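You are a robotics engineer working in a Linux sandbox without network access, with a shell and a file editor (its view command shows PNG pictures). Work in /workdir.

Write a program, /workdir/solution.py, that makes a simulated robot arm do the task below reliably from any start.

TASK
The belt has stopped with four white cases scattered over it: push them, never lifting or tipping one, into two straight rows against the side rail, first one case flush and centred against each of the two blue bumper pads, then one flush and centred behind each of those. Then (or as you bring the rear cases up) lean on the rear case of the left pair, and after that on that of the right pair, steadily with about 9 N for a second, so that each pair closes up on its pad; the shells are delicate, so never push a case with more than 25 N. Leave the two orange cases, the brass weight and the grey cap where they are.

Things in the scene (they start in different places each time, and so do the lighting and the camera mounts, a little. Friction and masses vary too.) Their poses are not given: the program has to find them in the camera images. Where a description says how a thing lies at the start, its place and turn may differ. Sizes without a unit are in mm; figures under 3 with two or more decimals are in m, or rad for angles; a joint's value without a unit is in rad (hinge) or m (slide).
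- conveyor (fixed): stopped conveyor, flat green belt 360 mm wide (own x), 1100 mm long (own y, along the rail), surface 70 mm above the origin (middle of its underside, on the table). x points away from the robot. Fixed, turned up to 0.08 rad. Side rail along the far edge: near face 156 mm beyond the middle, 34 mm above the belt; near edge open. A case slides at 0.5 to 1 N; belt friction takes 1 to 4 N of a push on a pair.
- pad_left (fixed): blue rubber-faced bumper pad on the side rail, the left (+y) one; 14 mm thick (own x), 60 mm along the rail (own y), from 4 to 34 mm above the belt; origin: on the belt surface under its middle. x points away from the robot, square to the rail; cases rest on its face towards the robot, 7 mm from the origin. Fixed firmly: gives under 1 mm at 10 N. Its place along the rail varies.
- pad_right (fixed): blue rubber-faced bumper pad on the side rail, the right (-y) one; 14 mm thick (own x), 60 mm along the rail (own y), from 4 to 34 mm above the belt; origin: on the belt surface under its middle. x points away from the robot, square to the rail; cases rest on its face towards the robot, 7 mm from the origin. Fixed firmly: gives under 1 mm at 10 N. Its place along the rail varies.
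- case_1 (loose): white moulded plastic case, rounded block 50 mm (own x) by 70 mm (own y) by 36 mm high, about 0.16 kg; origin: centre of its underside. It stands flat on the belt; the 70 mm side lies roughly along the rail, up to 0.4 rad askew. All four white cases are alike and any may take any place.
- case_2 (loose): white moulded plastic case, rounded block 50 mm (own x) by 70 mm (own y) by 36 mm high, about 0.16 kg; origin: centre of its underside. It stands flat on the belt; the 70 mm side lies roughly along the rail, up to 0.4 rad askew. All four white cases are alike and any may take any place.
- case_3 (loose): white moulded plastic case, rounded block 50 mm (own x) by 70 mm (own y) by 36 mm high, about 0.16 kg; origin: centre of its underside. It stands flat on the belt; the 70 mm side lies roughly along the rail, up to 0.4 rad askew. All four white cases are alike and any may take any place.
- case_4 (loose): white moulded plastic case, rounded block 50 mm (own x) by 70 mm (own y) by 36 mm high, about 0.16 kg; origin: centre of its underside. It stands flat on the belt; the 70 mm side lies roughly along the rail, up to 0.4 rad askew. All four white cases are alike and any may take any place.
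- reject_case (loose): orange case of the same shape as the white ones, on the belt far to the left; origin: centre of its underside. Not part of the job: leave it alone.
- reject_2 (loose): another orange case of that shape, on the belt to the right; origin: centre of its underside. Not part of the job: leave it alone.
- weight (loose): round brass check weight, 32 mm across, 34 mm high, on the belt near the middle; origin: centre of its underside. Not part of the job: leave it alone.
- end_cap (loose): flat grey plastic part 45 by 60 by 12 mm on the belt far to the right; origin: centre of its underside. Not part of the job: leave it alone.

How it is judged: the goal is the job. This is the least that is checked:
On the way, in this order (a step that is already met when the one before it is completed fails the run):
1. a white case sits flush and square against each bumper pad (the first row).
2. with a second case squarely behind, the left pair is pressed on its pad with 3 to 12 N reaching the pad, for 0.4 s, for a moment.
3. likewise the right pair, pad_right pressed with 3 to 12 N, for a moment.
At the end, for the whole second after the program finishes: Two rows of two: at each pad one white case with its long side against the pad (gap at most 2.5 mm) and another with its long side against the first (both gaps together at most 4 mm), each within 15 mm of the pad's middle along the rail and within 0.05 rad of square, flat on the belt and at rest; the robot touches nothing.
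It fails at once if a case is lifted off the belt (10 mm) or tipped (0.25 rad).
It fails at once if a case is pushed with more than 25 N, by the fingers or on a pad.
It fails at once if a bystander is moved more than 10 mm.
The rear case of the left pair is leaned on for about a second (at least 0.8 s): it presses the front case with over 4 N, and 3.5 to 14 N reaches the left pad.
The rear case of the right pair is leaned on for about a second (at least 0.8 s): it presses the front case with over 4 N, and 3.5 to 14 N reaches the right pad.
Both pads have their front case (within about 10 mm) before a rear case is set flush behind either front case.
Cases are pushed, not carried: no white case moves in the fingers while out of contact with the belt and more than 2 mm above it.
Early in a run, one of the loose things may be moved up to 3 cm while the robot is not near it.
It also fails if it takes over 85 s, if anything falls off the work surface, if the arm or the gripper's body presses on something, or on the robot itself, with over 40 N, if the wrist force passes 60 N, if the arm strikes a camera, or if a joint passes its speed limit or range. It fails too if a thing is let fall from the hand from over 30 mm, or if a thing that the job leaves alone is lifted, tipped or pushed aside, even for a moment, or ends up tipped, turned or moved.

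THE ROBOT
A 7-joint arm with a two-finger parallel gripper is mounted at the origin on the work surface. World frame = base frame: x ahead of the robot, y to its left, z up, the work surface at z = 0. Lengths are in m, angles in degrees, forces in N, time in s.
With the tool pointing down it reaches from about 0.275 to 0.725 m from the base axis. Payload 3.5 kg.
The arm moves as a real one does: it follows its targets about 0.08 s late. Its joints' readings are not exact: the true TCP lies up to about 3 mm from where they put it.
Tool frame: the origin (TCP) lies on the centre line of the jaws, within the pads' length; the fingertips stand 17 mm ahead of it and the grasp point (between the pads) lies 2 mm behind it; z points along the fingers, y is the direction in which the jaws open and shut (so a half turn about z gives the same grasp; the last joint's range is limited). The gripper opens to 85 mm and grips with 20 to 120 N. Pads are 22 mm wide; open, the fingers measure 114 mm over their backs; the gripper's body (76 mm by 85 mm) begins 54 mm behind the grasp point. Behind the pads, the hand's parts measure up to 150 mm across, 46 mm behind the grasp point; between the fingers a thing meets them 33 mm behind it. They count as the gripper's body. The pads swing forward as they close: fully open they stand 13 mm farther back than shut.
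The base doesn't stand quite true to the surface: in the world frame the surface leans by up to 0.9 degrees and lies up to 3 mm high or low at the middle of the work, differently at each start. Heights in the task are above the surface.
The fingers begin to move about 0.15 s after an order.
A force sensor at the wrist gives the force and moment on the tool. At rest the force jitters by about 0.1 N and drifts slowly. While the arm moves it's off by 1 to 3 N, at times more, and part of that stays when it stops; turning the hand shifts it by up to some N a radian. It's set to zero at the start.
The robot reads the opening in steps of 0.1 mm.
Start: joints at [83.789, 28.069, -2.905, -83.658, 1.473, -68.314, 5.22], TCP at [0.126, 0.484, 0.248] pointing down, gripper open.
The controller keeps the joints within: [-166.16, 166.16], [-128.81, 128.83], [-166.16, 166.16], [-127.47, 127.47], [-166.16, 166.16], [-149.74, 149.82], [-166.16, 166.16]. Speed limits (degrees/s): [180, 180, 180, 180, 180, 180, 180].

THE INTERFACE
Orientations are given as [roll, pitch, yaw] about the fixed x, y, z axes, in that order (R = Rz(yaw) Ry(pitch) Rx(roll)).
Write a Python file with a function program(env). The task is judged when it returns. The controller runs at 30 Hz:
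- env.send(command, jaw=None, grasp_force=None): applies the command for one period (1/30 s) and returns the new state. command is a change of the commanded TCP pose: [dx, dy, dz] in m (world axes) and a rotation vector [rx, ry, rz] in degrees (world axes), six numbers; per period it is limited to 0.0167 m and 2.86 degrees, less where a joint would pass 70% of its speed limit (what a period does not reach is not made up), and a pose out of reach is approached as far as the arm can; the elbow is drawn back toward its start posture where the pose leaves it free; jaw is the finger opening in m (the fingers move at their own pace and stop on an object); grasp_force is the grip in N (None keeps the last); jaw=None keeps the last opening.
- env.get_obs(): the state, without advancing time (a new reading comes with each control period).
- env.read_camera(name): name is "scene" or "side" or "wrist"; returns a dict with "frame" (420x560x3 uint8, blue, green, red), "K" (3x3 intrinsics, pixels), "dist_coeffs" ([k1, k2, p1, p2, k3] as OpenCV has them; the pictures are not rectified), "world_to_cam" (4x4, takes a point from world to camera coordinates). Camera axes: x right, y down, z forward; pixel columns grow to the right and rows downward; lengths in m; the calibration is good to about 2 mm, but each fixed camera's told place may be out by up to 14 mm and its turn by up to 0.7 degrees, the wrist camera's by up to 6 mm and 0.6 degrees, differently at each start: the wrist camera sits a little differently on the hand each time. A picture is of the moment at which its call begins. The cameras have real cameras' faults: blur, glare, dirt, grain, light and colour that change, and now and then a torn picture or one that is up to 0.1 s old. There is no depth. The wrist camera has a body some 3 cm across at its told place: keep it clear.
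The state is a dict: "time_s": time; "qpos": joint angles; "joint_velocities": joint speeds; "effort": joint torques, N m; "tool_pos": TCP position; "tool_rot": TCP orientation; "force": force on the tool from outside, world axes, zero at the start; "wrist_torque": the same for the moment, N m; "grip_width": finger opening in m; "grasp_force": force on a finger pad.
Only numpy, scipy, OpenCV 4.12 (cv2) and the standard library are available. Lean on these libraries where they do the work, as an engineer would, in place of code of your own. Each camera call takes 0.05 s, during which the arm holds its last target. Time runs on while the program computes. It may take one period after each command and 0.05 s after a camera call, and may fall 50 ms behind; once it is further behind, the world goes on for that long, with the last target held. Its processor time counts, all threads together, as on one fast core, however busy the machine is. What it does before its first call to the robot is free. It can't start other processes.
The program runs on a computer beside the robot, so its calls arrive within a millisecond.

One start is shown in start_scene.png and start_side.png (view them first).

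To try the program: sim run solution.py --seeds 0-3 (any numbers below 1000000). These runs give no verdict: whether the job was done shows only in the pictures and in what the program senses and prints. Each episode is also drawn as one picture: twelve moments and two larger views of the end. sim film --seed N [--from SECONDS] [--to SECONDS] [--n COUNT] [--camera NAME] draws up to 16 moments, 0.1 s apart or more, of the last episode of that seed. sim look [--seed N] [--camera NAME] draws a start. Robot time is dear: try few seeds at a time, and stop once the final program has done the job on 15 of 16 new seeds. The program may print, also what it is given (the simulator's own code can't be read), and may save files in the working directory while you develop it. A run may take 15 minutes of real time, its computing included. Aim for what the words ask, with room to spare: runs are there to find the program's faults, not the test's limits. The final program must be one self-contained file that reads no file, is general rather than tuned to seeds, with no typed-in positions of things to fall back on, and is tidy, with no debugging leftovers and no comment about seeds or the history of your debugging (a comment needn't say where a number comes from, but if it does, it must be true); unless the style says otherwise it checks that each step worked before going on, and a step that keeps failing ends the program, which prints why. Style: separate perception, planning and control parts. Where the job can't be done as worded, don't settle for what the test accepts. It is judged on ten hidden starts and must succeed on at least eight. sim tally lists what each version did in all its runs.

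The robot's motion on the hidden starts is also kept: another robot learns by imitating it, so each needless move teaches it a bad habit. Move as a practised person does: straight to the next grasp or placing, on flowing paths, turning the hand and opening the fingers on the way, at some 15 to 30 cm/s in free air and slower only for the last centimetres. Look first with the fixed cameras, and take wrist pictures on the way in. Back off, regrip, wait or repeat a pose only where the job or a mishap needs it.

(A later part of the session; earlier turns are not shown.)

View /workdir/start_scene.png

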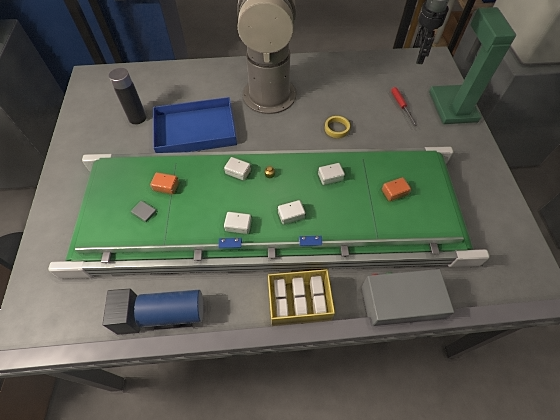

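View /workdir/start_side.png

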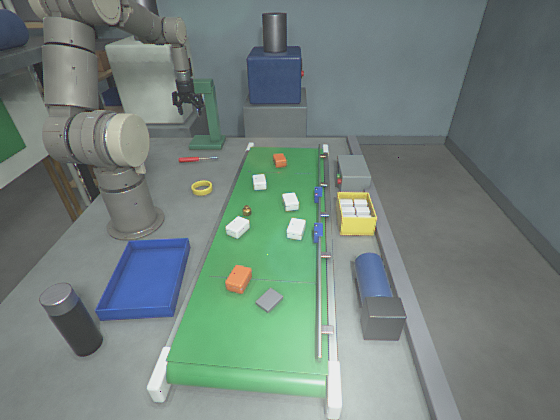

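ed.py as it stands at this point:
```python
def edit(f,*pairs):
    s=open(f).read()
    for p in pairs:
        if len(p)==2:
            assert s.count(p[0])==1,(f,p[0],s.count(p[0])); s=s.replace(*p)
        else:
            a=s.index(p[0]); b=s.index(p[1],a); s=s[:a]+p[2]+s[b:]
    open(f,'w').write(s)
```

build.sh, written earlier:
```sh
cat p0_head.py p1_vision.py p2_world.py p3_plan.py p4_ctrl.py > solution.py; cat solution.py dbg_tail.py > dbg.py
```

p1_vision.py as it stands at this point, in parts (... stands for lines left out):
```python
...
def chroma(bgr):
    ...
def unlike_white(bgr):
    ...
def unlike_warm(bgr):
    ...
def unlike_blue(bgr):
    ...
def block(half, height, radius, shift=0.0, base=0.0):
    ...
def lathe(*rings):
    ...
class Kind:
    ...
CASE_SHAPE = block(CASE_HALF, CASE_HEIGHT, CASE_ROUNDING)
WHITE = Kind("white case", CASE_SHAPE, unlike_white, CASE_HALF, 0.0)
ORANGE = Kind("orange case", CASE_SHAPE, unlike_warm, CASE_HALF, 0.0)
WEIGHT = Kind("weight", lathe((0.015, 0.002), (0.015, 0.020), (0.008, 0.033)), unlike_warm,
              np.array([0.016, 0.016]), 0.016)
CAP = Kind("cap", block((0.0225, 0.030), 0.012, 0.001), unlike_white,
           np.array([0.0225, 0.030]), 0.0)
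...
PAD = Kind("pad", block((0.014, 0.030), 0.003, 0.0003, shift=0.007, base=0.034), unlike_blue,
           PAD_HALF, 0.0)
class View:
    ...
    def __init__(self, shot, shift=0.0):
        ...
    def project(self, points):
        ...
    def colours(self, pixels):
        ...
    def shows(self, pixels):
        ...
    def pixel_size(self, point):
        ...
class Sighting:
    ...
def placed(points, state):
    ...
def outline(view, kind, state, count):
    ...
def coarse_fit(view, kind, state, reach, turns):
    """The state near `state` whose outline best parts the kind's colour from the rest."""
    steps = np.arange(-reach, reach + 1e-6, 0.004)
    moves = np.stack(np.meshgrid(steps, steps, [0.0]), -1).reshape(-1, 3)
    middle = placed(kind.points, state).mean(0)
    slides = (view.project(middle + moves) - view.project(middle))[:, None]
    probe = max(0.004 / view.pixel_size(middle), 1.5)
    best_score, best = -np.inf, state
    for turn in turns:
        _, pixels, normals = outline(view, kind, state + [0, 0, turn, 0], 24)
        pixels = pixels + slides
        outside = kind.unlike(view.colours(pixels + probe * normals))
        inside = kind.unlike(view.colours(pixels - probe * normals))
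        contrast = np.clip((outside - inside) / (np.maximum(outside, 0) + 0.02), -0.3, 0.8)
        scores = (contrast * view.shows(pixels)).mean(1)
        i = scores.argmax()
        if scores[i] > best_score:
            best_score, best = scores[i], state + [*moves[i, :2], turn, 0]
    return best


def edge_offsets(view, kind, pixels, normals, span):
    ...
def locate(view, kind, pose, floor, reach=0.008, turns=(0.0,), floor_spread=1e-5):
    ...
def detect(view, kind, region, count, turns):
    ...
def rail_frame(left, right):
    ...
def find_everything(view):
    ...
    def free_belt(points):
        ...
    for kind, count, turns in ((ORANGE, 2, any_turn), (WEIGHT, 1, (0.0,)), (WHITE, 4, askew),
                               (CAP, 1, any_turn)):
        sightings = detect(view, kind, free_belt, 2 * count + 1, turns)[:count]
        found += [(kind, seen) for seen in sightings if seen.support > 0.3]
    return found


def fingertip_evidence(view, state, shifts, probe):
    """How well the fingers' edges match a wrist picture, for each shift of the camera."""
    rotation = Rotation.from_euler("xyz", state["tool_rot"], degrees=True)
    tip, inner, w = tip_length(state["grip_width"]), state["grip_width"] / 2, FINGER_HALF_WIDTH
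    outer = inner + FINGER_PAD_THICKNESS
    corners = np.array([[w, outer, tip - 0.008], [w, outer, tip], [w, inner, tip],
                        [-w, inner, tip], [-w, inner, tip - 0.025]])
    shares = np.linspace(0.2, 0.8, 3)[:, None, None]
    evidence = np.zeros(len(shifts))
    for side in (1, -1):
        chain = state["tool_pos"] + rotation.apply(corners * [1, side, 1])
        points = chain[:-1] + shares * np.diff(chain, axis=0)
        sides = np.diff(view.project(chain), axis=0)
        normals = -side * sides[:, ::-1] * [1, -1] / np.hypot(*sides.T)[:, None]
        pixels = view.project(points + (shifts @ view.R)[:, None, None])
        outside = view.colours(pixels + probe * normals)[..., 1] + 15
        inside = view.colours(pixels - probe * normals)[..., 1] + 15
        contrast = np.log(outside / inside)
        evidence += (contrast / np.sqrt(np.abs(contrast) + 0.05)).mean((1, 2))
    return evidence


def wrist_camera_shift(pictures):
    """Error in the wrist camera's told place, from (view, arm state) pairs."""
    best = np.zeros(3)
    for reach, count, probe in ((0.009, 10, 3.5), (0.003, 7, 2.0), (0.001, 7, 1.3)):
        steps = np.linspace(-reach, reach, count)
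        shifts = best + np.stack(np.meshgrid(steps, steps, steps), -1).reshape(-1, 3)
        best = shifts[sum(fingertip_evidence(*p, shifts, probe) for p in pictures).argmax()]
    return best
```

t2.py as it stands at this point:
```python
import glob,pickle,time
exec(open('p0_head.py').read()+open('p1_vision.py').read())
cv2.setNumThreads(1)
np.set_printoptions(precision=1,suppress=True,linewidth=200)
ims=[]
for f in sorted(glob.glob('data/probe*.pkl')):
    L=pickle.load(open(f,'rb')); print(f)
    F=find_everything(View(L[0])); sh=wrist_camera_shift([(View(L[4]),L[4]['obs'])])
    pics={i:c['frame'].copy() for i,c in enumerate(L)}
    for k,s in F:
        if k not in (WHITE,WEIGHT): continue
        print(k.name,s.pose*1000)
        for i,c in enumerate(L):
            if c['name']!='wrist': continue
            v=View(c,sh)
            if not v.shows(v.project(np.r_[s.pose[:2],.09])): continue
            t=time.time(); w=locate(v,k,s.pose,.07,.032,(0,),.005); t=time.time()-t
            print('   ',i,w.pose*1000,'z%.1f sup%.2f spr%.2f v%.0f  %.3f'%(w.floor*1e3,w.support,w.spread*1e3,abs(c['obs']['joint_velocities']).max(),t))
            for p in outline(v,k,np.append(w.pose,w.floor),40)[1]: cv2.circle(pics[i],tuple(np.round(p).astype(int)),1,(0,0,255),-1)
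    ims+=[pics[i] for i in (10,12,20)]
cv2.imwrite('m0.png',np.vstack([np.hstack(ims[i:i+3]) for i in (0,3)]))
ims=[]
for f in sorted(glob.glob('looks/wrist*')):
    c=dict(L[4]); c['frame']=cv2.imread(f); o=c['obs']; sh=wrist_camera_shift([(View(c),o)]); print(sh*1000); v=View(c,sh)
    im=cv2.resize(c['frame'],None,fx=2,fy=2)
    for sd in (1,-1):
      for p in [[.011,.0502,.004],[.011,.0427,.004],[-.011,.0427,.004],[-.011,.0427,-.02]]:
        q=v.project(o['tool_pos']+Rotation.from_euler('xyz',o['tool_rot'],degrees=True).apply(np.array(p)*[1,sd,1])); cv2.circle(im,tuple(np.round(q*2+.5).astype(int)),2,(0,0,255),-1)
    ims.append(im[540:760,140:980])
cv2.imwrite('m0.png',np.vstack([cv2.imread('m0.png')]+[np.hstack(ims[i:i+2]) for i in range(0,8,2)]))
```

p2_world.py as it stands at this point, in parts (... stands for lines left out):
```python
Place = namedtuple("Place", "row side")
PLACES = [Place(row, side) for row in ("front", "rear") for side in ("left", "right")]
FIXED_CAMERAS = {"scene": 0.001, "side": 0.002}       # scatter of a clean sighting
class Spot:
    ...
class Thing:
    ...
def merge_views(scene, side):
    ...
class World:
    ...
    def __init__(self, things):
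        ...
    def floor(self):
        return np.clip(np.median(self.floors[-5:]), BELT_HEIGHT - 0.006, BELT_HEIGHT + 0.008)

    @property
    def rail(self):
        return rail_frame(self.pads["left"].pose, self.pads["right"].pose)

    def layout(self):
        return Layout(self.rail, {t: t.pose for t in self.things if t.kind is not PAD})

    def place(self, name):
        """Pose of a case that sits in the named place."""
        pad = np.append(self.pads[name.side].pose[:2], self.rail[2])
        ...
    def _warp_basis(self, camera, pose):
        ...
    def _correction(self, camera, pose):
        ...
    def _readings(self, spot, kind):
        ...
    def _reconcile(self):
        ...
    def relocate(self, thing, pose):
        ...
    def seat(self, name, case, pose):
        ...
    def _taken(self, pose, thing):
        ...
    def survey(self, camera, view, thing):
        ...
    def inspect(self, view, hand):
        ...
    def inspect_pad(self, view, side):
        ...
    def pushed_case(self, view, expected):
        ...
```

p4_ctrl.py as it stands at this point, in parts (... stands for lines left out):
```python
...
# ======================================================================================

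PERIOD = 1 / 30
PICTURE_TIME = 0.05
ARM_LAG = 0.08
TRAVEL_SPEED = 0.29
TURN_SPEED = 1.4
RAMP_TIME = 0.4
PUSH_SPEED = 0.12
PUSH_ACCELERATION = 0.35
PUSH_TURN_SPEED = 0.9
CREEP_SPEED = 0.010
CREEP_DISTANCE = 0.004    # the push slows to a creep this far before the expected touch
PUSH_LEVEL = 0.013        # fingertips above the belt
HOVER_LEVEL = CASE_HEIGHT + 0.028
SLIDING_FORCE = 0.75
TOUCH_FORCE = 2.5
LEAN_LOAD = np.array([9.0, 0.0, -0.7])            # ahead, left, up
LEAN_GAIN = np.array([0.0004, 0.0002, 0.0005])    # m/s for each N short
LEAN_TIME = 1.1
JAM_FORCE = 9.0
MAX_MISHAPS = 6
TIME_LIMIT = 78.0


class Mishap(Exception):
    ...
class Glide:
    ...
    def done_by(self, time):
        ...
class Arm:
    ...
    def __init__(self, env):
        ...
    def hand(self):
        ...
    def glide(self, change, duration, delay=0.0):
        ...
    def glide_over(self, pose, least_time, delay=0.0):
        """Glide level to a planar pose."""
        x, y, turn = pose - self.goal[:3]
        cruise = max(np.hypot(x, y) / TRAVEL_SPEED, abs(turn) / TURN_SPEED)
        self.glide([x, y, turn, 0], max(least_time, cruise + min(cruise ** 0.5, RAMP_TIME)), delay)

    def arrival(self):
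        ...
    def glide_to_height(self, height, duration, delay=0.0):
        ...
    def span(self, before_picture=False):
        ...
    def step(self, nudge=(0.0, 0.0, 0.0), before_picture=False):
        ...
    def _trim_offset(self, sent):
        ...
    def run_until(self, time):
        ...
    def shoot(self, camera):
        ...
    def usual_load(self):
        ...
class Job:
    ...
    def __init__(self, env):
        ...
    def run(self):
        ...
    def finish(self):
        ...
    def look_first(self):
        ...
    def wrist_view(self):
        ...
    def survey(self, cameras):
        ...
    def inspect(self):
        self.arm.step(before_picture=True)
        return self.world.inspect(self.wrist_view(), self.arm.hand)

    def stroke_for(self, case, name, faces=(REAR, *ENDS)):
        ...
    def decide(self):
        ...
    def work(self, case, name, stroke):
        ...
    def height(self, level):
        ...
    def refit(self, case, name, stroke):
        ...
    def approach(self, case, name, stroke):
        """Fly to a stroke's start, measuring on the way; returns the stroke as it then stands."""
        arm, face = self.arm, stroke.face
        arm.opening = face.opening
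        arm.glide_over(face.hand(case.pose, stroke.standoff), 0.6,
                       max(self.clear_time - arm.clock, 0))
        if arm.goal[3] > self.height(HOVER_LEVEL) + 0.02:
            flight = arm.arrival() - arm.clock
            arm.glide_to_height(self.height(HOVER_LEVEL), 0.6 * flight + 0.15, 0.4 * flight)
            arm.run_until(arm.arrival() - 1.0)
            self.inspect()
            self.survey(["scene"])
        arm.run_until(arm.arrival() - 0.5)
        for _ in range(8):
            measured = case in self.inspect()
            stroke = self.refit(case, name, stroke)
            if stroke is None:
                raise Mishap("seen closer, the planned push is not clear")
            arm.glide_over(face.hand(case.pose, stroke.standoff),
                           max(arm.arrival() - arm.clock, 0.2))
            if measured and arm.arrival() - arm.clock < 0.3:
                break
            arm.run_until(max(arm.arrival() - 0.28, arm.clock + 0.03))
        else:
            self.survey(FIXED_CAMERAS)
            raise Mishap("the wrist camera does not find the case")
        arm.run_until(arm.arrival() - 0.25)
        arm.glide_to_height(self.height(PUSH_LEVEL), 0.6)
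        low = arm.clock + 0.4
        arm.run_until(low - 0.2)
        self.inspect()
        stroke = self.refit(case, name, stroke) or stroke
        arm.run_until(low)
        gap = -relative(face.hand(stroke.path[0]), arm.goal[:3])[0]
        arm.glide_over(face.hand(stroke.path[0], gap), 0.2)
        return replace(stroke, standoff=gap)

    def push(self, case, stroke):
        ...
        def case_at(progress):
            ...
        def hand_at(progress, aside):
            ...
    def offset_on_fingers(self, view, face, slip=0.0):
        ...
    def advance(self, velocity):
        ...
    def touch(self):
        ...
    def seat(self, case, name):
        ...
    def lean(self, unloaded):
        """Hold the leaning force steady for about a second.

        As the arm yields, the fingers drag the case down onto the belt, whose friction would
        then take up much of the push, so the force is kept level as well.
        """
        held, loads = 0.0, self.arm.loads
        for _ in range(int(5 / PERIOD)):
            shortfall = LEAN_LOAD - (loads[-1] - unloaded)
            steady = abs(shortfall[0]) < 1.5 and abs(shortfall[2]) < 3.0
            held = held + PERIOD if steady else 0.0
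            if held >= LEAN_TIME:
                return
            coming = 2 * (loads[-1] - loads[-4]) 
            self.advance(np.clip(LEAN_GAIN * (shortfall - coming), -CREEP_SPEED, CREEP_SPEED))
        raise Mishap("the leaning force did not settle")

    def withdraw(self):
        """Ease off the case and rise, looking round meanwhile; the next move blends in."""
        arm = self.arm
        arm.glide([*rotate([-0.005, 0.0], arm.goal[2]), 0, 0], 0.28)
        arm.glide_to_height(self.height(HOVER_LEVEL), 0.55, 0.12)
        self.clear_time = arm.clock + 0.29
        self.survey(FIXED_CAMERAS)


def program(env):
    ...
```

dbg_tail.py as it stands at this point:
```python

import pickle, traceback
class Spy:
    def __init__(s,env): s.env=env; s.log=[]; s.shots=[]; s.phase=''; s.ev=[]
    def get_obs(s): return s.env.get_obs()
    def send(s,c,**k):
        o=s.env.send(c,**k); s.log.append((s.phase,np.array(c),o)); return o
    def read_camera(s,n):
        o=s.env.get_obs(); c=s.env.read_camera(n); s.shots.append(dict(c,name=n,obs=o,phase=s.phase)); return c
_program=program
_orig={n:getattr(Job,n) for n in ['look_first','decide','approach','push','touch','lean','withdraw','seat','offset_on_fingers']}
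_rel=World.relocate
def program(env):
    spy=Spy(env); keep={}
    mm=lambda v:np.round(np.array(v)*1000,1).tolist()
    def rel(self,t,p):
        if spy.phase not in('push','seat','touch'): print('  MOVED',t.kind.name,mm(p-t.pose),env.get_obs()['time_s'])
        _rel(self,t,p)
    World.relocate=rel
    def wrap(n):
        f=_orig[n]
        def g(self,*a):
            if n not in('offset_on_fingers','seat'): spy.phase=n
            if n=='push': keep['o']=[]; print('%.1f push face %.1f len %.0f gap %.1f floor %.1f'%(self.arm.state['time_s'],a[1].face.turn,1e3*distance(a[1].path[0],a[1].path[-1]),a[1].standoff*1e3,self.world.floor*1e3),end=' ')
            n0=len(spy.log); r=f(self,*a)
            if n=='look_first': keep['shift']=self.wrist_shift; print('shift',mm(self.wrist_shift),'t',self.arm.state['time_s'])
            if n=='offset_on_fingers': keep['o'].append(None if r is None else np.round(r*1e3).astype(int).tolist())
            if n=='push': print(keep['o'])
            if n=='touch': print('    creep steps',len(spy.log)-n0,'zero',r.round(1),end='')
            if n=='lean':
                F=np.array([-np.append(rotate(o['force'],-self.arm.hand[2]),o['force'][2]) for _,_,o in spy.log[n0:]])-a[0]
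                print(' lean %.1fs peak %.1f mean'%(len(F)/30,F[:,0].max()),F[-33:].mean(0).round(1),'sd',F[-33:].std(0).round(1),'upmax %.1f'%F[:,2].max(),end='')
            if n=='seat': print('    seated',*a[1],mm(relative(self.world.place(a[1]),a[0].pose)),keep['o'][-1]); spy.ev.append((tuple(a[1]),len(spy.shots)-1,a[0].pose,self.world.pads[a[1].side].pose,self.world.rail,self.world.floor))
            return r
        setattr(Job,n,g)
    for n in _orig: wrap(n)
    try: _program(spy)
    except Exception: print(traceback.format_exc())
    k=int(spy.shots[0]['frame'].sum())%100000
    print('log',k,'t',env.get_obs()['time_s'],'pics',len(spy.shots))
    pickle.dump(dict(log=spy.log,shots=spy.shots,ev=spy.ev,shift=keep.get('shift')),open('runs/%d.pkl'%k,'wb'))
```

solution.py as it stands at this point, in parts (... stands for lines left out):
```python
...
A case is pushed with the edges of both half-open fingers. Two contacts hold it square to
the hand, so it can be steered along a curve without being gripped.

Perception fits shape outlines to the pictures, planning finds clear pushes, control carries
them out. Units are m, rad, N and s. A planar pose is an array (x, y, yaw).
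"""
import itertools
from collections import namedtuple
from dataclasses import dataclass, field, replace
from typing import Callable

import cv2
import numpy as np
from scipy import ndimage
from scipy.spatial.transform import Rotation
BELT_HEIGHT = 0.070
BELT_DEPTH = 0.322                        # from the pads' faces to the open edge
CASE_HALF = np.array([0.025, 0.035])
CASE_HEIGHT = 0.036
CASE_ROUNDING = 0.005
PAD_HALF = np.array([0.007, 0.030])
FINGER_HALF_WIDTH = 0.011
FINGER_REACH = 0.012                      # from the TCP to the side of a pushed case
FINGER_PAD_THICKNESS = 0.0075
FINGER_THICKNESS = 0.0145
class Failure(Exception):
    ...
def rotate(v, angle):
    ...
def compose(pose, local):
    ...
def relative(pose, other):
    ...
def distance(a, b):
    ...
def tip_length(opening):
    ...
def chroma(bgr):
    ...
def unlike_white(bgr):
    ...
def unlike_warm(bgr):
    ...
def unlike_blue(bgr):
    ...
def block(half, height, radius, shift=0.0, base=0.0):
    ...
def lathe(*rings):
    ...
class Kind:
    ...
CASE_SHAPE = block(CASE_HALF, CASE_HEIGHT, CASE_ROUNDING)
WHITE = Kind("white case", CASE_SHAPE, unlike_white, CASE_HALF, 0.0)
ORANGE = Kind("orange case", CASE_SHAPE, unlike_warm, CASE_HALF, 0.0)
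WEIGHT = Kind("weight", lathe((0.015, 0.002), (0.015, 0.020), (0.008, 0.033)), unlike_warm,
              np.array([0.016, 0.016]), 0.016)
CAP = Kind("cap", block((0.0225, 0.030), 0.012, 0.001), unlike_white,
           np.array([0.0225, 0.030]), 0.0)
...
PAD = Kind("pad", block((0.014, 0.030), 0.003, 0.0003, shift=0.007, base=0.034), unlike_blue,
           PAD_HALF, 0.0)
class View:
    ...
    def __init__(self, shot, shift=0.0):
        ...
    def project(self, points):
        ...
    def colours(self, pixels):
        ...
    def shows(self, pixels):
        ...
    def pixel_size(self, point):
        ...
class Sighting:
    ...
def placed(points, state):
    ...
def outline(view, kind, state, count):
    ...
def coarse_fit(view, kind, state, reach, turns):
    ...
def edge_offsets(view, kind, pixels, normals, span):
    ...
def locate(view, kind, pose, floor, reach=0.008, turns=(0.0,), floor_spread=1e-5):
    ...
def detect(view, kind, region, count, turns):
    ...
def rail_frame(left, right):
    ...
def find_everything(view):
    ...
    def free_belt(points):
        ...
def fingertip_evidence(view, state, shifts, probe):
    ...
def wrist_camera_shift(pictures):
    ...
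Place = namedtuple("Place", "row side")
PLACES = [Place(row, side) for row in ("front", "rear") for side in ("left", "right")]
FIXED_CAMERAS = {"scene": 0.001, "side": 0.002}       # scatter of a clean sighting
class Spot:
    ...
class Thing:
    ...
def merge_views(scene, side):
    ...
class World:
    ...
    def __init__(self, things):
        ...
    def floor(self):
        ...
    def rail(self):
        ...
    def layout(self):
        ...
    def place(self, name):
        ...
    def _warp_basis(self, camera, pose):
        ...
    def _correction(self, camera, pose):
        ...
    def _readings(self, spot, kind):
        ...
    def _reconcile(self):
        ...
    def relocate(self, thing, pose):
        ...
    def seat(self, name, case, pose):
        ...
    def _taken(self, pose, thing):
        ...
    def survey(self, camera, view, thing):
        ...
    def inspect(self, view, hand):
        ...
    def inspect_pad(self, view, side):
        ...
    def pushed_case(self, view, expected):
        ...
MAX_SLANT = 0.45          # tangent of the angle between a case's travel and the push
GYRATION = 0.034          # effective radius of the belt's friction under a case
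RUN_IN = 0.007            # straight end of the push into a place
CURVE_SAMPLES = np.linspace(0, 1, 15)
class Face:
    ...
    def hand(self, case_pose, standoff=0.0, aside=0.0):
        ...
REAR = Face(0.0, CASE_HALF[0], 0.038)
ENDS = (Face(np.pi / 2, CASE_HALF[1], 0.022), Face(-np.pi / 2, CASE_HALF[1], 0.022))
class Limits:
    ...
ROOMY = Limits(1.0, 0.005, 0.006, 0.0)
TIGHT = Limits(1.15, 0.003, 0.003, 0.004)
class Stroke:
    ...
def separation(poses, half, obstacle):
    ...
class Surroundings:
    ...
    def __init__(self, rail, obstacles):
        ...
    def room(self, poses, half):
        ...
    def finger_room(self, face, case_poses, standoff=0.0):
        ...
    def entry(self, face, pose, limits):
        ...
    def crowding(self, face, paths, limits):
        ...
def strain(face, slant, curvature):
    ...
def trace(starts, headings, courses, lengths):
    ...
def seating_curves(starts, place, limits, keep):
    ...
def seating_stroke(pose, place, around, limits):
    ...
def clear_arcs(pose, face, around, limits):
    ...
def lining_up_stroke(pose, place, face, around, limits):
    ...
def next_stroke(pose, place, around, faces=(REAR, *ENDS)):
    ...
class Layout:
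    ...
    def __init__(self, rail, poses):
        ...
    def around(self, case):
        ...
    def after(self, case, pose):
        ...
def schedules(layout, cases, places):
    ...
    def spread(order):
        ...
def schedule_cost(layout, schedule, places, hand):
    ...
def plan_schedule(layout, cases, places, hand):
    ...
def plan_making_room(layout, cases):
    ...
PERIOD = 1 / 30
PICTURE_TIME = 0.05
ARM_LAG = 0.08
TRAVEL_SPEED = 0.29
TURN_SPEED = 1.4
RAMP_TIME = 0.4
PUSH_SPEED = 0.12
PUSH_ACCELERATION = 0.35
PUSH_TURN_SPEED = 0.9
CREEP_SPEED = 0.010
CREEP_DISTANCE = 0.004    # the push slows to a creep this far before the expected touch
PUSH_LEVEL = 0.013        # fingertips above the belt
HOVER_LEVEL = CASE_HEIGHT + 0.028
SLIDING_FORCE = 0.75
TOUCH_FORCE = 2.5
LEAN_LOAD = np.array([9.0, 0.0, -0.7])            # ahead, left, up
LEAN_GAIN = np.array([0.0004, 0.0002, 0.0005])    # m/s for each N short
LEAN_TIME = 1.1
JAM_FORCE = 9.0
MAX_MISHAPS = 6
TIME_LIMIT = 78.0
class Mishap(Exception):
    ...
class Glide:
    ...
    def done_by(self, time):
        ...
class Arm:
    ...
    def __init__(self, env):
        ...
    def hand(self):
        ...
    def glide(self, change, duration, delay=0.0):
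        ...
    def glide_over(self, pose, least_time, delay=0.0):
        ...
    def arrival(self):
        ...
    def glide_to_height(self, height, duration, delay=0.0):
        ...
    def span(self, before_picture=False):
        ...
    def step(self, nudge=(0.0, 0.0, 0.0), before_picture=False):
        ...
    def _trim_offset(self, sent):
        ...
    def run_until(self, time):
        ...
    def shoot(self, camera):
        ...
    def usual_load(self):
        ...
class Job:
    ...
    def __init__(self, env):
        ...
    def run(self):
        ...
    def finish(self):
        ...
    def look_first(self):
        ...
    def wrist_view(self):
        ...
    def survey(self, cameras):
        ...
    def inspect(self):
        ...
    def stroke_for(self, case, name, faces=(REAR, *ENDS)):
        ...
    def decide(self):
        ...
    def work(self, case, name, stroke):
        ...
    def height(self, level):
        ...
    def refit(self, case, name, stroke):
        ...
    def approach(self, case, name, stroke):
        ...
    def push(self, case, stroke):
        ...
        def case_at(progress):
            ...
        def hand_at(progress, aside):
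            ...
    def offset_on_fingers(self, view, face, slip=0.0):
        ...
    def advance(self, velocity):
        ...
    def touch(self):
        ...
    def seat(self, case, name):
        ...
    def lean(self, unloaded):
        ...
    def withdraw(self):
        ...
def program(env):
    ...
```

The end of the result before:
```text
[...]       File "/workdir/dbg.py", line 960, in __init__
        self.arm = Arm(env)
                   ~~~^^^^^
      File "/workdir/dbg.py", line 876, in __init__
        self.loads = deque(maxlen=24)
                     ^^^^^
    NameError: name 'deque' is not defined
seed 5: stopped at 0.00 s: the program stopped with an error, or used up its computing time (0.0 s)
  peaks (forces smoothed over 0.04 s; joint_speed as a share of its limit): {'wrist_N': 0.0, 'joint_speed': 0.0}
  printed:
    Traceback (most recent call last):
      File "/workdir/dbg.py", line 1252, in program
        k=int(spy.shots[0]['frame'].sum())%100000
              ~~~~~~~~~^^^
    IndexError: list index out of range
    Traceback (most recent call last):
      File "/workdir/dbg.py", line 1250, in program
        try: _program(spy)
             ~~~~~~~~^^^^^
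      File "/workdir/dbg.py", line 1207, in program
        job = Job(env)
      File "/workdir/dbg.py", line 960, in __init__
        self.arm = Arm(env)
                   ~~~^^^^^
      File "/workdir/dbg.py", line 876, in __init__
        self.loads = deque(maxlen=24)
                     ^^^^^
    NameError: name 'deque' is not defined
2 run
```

```bash
cd /workdir; sed -i 's/import namedtuple/import deque, namedtuple/' p0_head.py; sh build.sh; wc -l p?_*.py; grep -o 'def [a-z_]*' solution.py | sort | uniq -d; sim run dbg.py --seeds 4 | tee out.txt; python3 an.py $(grep -oP 'log \K\d+' out.txt)
```

View /workdir/m.png

```text
   64 p0_head.py
  279 p1_vision.py
  201 p2_world.py
  273 p3_plan.py
  396 p4_ctrl.py
 1213 total
def __init__
def hand
def inspect
def seat
def survey
seed 4: ran (26.1 s, 0.38 s of it while the program computed)
  peaks (forces smoothed over 0.04 s; joint_speed as a share of its limit): {'wrist_N': 9.62, 'joint_speed': 0.61}
  printed:
    shift [-2.7, 2.0, 11.3] t 0.4083
    3.5 push face 0.0 len 117 gap 9.0 floor 78.0 [[5, 0, 5], [4, 1, -3], [4, 2, 0]]
        creep steps 0 zero [-0.5 -1.   0.5]    seated front right [-4.7, 0.2, -0.2] [4, 2, -3]
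    7.0 push face -1.6 len 26 gap 10.2 floor 78.0 [[5, 1, 5]]
    9.5 push face 0.0 len 34 gap 10.6 floor 78.0 [[4, 0, 4]]
        creep steps 8 zero [-0.5 -1.  -0.3]    seated front left [-4.7, -2.7, 17.4] [4, 0, 7]
    12.3 push face 0.0 len 154 gap 10.4 floor 78.0 [[4, 1, 1], [4, 2, 5], [4, 3, 5]]
        creep steps 17 zero [-0.8 -1.3 -0.1] lean 2.3s peak 8.6 mean [ 8.2  0.2 -0.6] sd [0.3 0.1 0.1] upmax -0.4    seated rear left [0.0, 1.0, 5.8] [4, 4, 6]
    19.0 push face 0.0 len 191 gap 8.1 floor 78.0 [[5, 0, 4], [4, 1, 2], [4, 0, 3], [5, 0, 4]]
        creep steps 17 zero [-0.5 -1.4 -0.2] lean 2.1s peak 10.0 mean [ 9.1  0.  -0.5] sd [0.6 0.2 0.8] upmax 0.7    seated rear right [-0.0, -0.3, 7.2] [4, 0, 8]
    Done: both pairs are closed up on their pads.
    log 49850 t 24.725 pics 53
seed 4 drawn, picture: /workdir/pics/film_14_4.png
1 run
```

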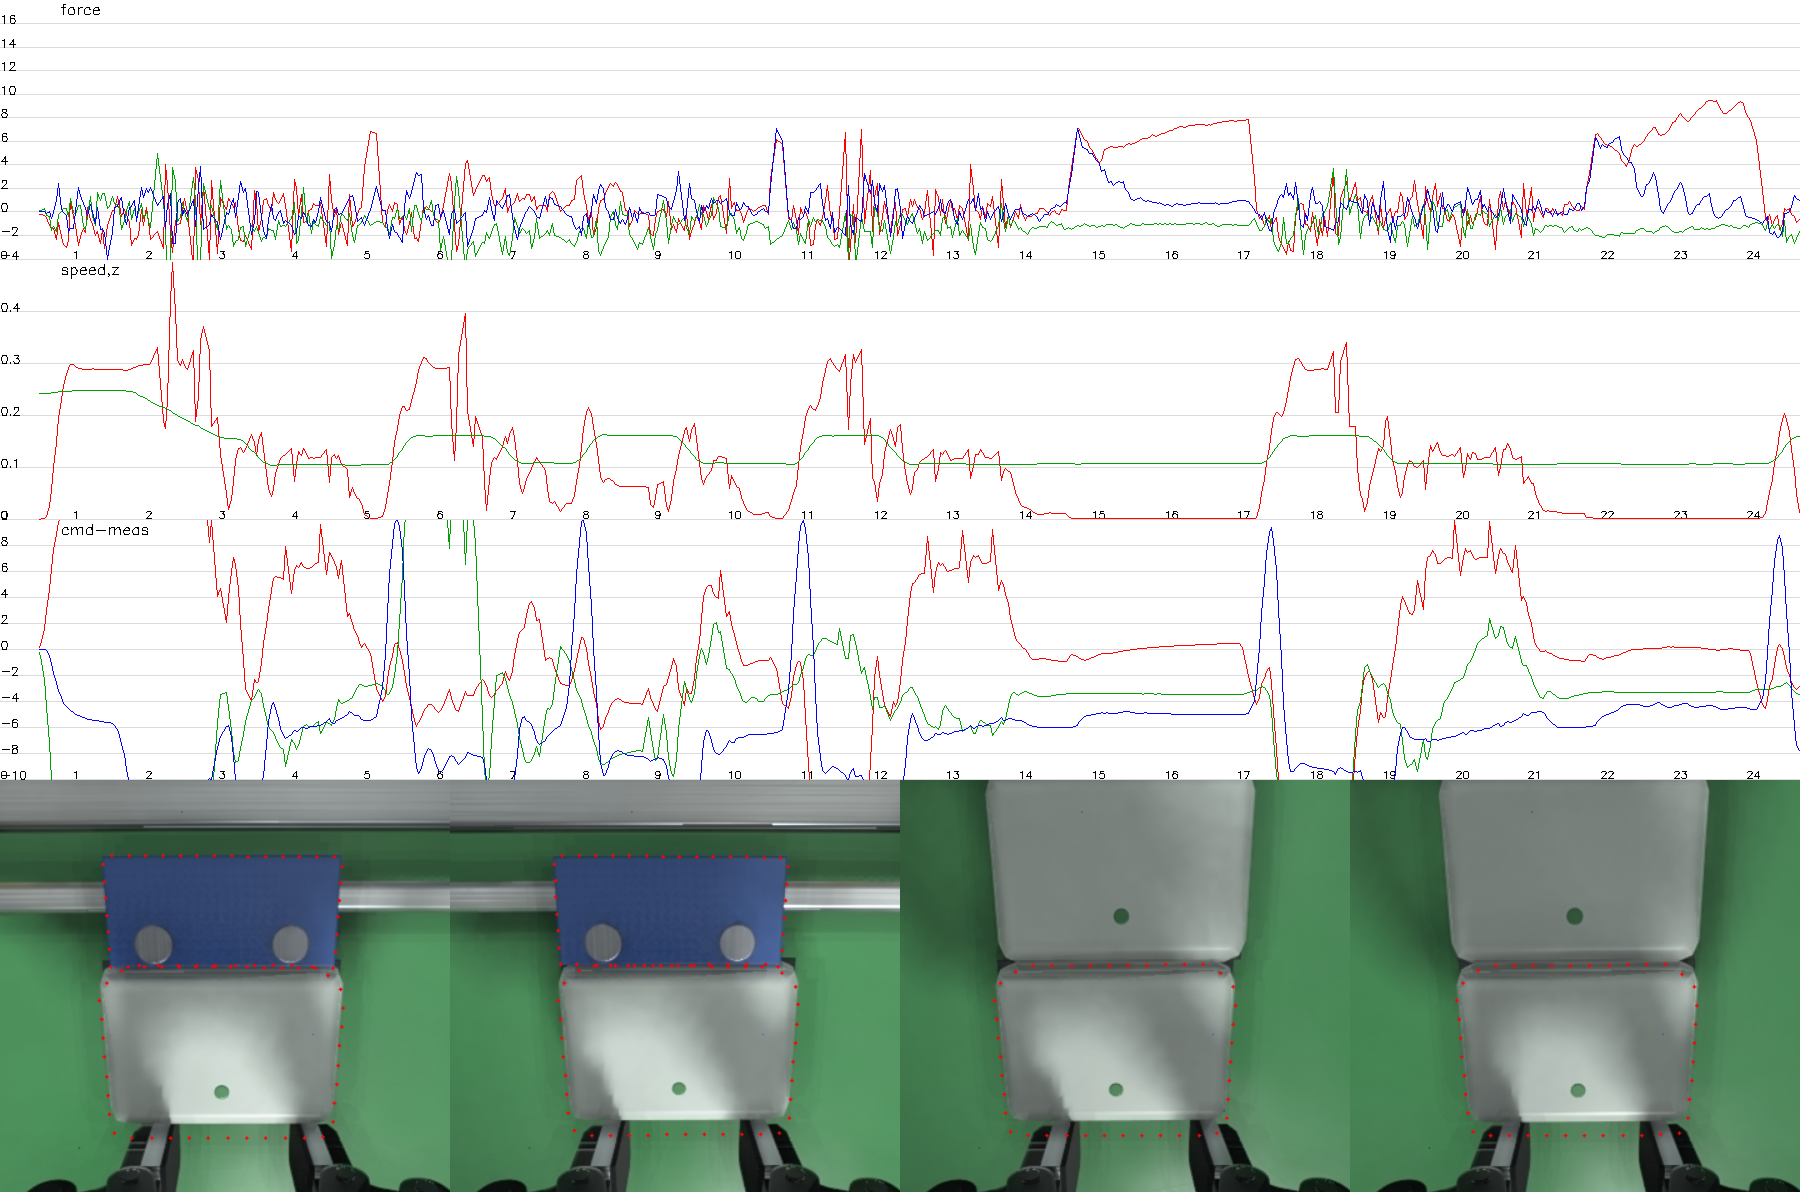

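```bash
cd /workdir; for s in 13 15 16 17 19 20 22 23 24 25 28 29 30 31; do f=$(sim look --seed $s --camera wrist | cut -d' ' -f2); cp $f looks/wrist_$s.png; done
python3 - <<'E'
from ed import edit
edit('p1_vision.py',
("def fingertip_evidence(view, state, shifts, probe):","def fingertip_evidence(view, state, shifts):"),
("    shares = np.linspace(0.2, 0.8, 3)","    return best\n\n\n" if 0 else "    evidence = np.zeros","""    shares = np.linspace(0.15, 0.85, 5)[:, None, None]
    reach = 32
    slides = np.moveaxis(np.mgrid[-reach:reach + 1, -reach:reach + 1], 0, -1)[:, :, None, None]
"""),
("        pixels = view.project(points + (shifts","    return evidence","""        pixels = view.project(points) + slides
        outside = view.colours(pixels + 1.3 * normals)[..., 1] + 15
        inside = view.colours(pixels - 1.3 * normals)[..., 1] + 15
        contrast = np.log(outside / inside)
        scores = (contrast / (np.abs(contrast) + 0.2)).mean((2, 3))
        slid = view.project(chain[2] + shifts @ view.R) - view.project(chain[2])
        evidence += ndimage.map_coordinates(scores, (slid + reach).T, order=1)
"""))
s=open('p1_vision.py').read(); s=s[:s.index("    best = np.zeros(3)")]+'''    best = np.zeros(3)
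    for reach, count in ((0.008, 25), (0.001, 9)):
        steps = np.linspace(-reach, reach, count)
        shifts = best + np.stack(np.meshgrid(steps, steps, steps), -1).reshape(-1, 3)
        best = shifts[sum(fingertip_evidence(*p, shifts) for p in pictures).argmax()]
    return best


'''
open('p1_vision.py','w').write(s)
E
sh build.sh; cat > t5.py <<'E'
import glob,pickle,time
from solution import *
L=pickle.load(open('data/probe_49850.pkl','rb')); ims=[]
cs=[dict(L[4],frame=cv2.imread(f)) for f in sorted(glob.glob('looks/wrist*'))]+[pickle.load(open(f,'rb'))['shots'][2] for f in glob.glob('runs/*')]
for c in cs:
    o=c['obs']; t=time.time(); sh=wrist_camera_shift([(View(c),o)]); print((sh*1000).round(1),fingertip_evidence(View(c),o,sh[None]).round(2),round(time.time()-t,3)); v=View(c,sh)
    im=c['frame'].copy()
    for sd in (1,-1):
      for p in [[.011,.0502,.004],[.011,.0427,.004],[-.011,.0427,.004],[-.011,.0427,-.02]]:
        q=v.project(o['tool_pos']+Rotation.from_euler('xyz',o['tool_rot'],degrees=True).apply(np.array(p)*[1,sd,1])); cv2.circle(im,tuple(np.round(q).astype(int)),1,(0,0,255),-1)
    ims.append(im[260:400,70:490])
cv2.imwrite('m0.png',np.vstack([np.hstack(ims[i:i+4]) for i in range(0,24,4)]))
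E
OMP_NUM_THREADS=1 python3 t5.py
```

View /workdir/m0.png

```text
[-4.   5.1  1.1] [1.25] 0.055
[1.3 6.7 0.2] [1.38] 0.049
[-0.9  1.6 -6.4] [1.3] 0.047
[ 2.9  3.3 -5.2] [1.35] 0.042
[ 1.1  5.3 -2.7] [1.35] 0.05
[-5.8  2.7 -6.5] [1.25] 0.049
[-1.3  6.4 -4.7] [1.17] 0.042
[-1.6  0.2 -6.7] [1.23] 0.055
[ 0.7  6.9 -5.3] [1.17] 0.043
[-3.6  3.8 -1.5] [0.88] 0.038
[ 0.2  2.9 -5.2] [1.06] 0.059
[ 0.   1.1 -4.8] [1.38] 0.037
[ 0.7  4.2 -0.4] [1.07] 0.039
[ 0.2  5.1 -6.7] [1.37] 0.045
[-4.4 -2.7 -2.3] [1.13] 0.037
[-4.   5.3 -2.4] [1.03] 0.033
[-1.6  7.3 -2.8] [0.95] 0.042
[ 3.3  1.8 -0.7] [1.2] 0.037
[-3.1 -0.7 -1.2] [0.88] 0.041
[ 0.4  6.7 -3.8] [0.97] 0.049
[-0.2  5.1  0.4] [1.15] 0.038
[ 4.   0.  -4.2] [1.32] 0.036
[ 0.7  6.9 -0.5] [0.78] 0.052
[ 0.4  0.  -1.6] [1.04] 0.049
```

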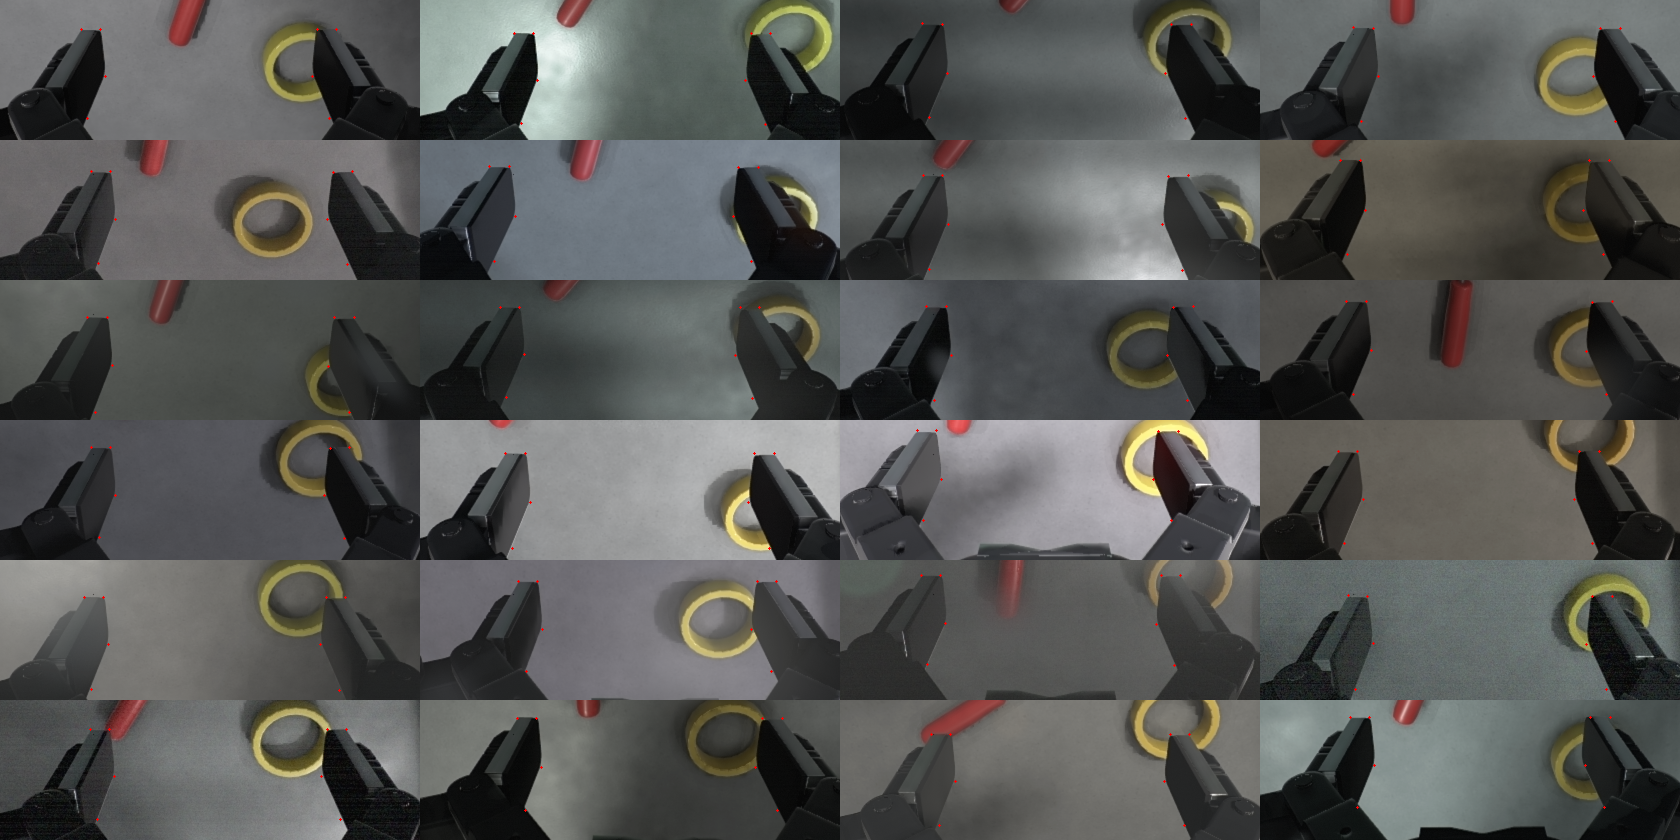

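```bash
cd /workdir; python3 - <<'E'
from ed import edit
edit('p1_vision.py',("((0.008, 25), (0.001, 9))","((0.009, 27), (0.001, 9))"))
edit('p2_world.py',("BELT_HEIGHT - 0.006, BELT_HEIGHT + 0.008","BELT_HEIGHT - 0.008, BELT_HEIGHT + 0.008"))
edit('p4_ctrl.py',
("RAMP_TIME = 0.4","RAMP_TIME = 0.6"),
("min(cruise ** 0.5, RAMP_TIME)","min(0.9 * cruise ** 0.5, RAMP_TIME)"),
("HOVER_LEVEL = CASE_HEIGHT + 0.028\n","HOVER_LEVEL = CASE_HEIGHT + 0.032\nREADY_LEVEL = CASE_HEIGHT + 0.016                 # no lower until the case has been measured\n"),
("        if arm.goal[3] > self.height(HOVER","        gap = -relative",'''        flight, drop = arm.arrival() - arm.clock, arm.goal[3] - self.height(READY_LEVEL)
        sinking = min(0.4 + 12 * drop, flight)
        arm.glide_to_height(self.height(READY_LEVEL), sinking + 0.15, flight - sinking)
        if not self.world.tied_to_arm:
            arm.run_until(arm.arrival() - 0.65)
            self.survey(["scene"])
            arm.run_until(arm.arrival() - 0.4)
            self.inspect()
        for _ in range(6):
            arm.run_until(arm.arrival() - 0.33)
            measured = case in self.inspect()
            stroke = self.refit(case, name, stroke)
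            if stroke is None:
                raise Mishap("seen closer, the planned push is not clear")
            arm.glide_over(face.hand(case.pose, stroke.standoff),
                           max(arm.arrival() - arm.clock, 0.28))
            if measured:
                break
        else:
            self.survey(FIXED_CAMERAS)
            raise Mishap("the wrist camera does not find the case")
        arm.run_until(arm.arrival() - (0.2 if stroke.standoff > 0.006 else 0.05))
        arm.glide_to_height(self.height(PUSH_LEVEL), 0.55)
        low = arm.clock + 0.35
        arm.run_until(low - 0.22)
        self.inspect()
        stroke = self.refit(case, name, stroke) or stroke
        arm.run_until(low)
'''),
("        return self.world.inspect(self.wrist_view(), self.arm.hand)\n","        confirmed = self.world.inspect(self.wrist_view(), self.arm.hand)\n        self.arm.step()\n        return confirmed\n"),
("[0.0004, 0.0002, 0.0005]","[0.0008, 0.0002, 0.0004]"),("coming = 2 * (loads[-1] - loads[-4]) ","coming = loads[-1] - loads[-4]"),
("self.clear_time = arm.clock + 0.29","self.clear_time = arm.clock + 0.25"))
edit('p2_world.py',("    def layout(",'''    @property
    def tied_to_arm(self):
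        return any(spot.near is not None for spot in self.spots)

    def layout('''))
edit('dbg_tail.py',
("            if n=='push': print(keep['o'])\n","""            if n in('push','approach'):
                w=self.world; st=a[-1]; f_=st.face; own=[];oth=[];cs=[]
                for _,_,o in spy.log[(n0 if n=='push' else n0+12):]:
                    if o['tool_pos'][2]-tip_length(f_.opening)<w.floor+.038:
                        h=np.r_[o['tool_pos'][:2],np.radians(o['tool_rot'][2])]; cp=(compose(h,[f_.depth+FINGER_REACH,0,-f_.turn]))[None]
                        far=w.rail+[1,0,0]; ar=Surroundings(far,[(t.kind,t.pose) for t in w.things if t is not a[0] and t.kind is not PAD and t not in w.seated.values()])
                        oth.append(ar.finger_room(f_,cp)[0]); own.append(Surroundings(far,[(WHITE,a[0].pose)]).finger_room(f_,cp)[0] if n=='approach' else ar.room(cp,CASE_HALF)[0])
                keep[n]=[min(99,round(1e3*min(x+[1]))) for x in(own,oth)]
            if n=='push': print('room',keep['approach'],keep['push'],keep['o'])
"""))
E
sh build.sh; sim run dbg.py --seeds 0-1 | tee out.txt; python3 an.py $(grep -oP 'log \K\d+' out.txt|tail -1)
```

View /workdir/m.png

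```text
seed 0: ran (29.82 s, 0.44 s of it while the program computed)
  peaks (forces smoothed over 0.04 s; joint_speed as a share of its limit): {'wrist_N': 9.18, 'joint_speed': 0.43}
  printed:
    shift [1.8, 6.2, -3.7] t 0.375
    3.8 push face -1.6 len 47 gap 10.7 floor 70.0 room [11, 15] [45, 15] [[-1, 0, 5]]
    6.6 push face 0.0 len 28 gap 9.7 floor 69.6 room [7, 99] [99, 99] [[0, 1, 6]]
        creep steps 8 zero [-1.6  1.1 -0.1]    seated front right [0.0, -2.7, 19.4] [0, 1, 8]
    9.6 push face 1.6 len 26 gap 10.2 floor 69.6 room [9, 39] [34, 34] [[1, -1, 5]]
    12.3 push face 0.0 len 33 gap 10.2 floor 69.5 room [8, 27] [40, 26] [[-4, 0, 6]]
        creep steps 15 zero [-1.3  1.2 -0.2]    seated front left [-0.1, 1.2, 4.1] [0, 0, 6]
    15.5 push face 0.0 len 129 gap 9.7 floor 70.6 room [8, 99] [28, 17] [[-6, 0, 3], [0, 0, 7], [0, 1, 3]]
        creep steps 16 zero [-1.4  1.4  0.2] lean 2.9s peak 8.8 mean [ 8.3 -0.1 -1.8] sd [0.3 0.1 0.6] upmax -0.5    seated rear left [-0.0, 2.7, 7.0] [0, 4, 8]
    22.8 push face 0.0 len 166 gap 8.9 floor 70.6 room [7, 99] [99, 76] [[0, -1, 4], [0, 0, 8], [0, -1, 9], [0, -1, 6]]
        creep steps 16 zero [-1.6  1.4  0.3] lean 2.4s peak 9.1 mean [ 8.3 -0.1 -1.8] sd [0.4 0.1 0.9] upmax -0.0    seated rear right [-0.1, 0.1, 7.7] [0, -1, 8]
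    Done: both pairs are closed up on their pads.
    log 95847 t 28.525 pics 49
seed 1: ran (7.65 s, 1.93 s of it while the program computed)
  peaks (forces smoothed over 0.04 s; joint_speed as a share of its limit): {'wrist_N': 5.01, 'joint_speed': 0.27}
  printed:
    shift [-4.4, 5.1, -3.0] t 0.3583
    4.4 push face -1.6 len 10 gap 4.0 floor 68.4 room [5, 5] [29, 5] []
    Stopped: there is no clear way to push the remaining cases
    log 73605 t 6.35 pics 11
seed 0 drawn, picture: /workdir/pics/film_16_0.png
seed 1 drawn, picture: /workdir/pics/film_16_1.png
2 run
```

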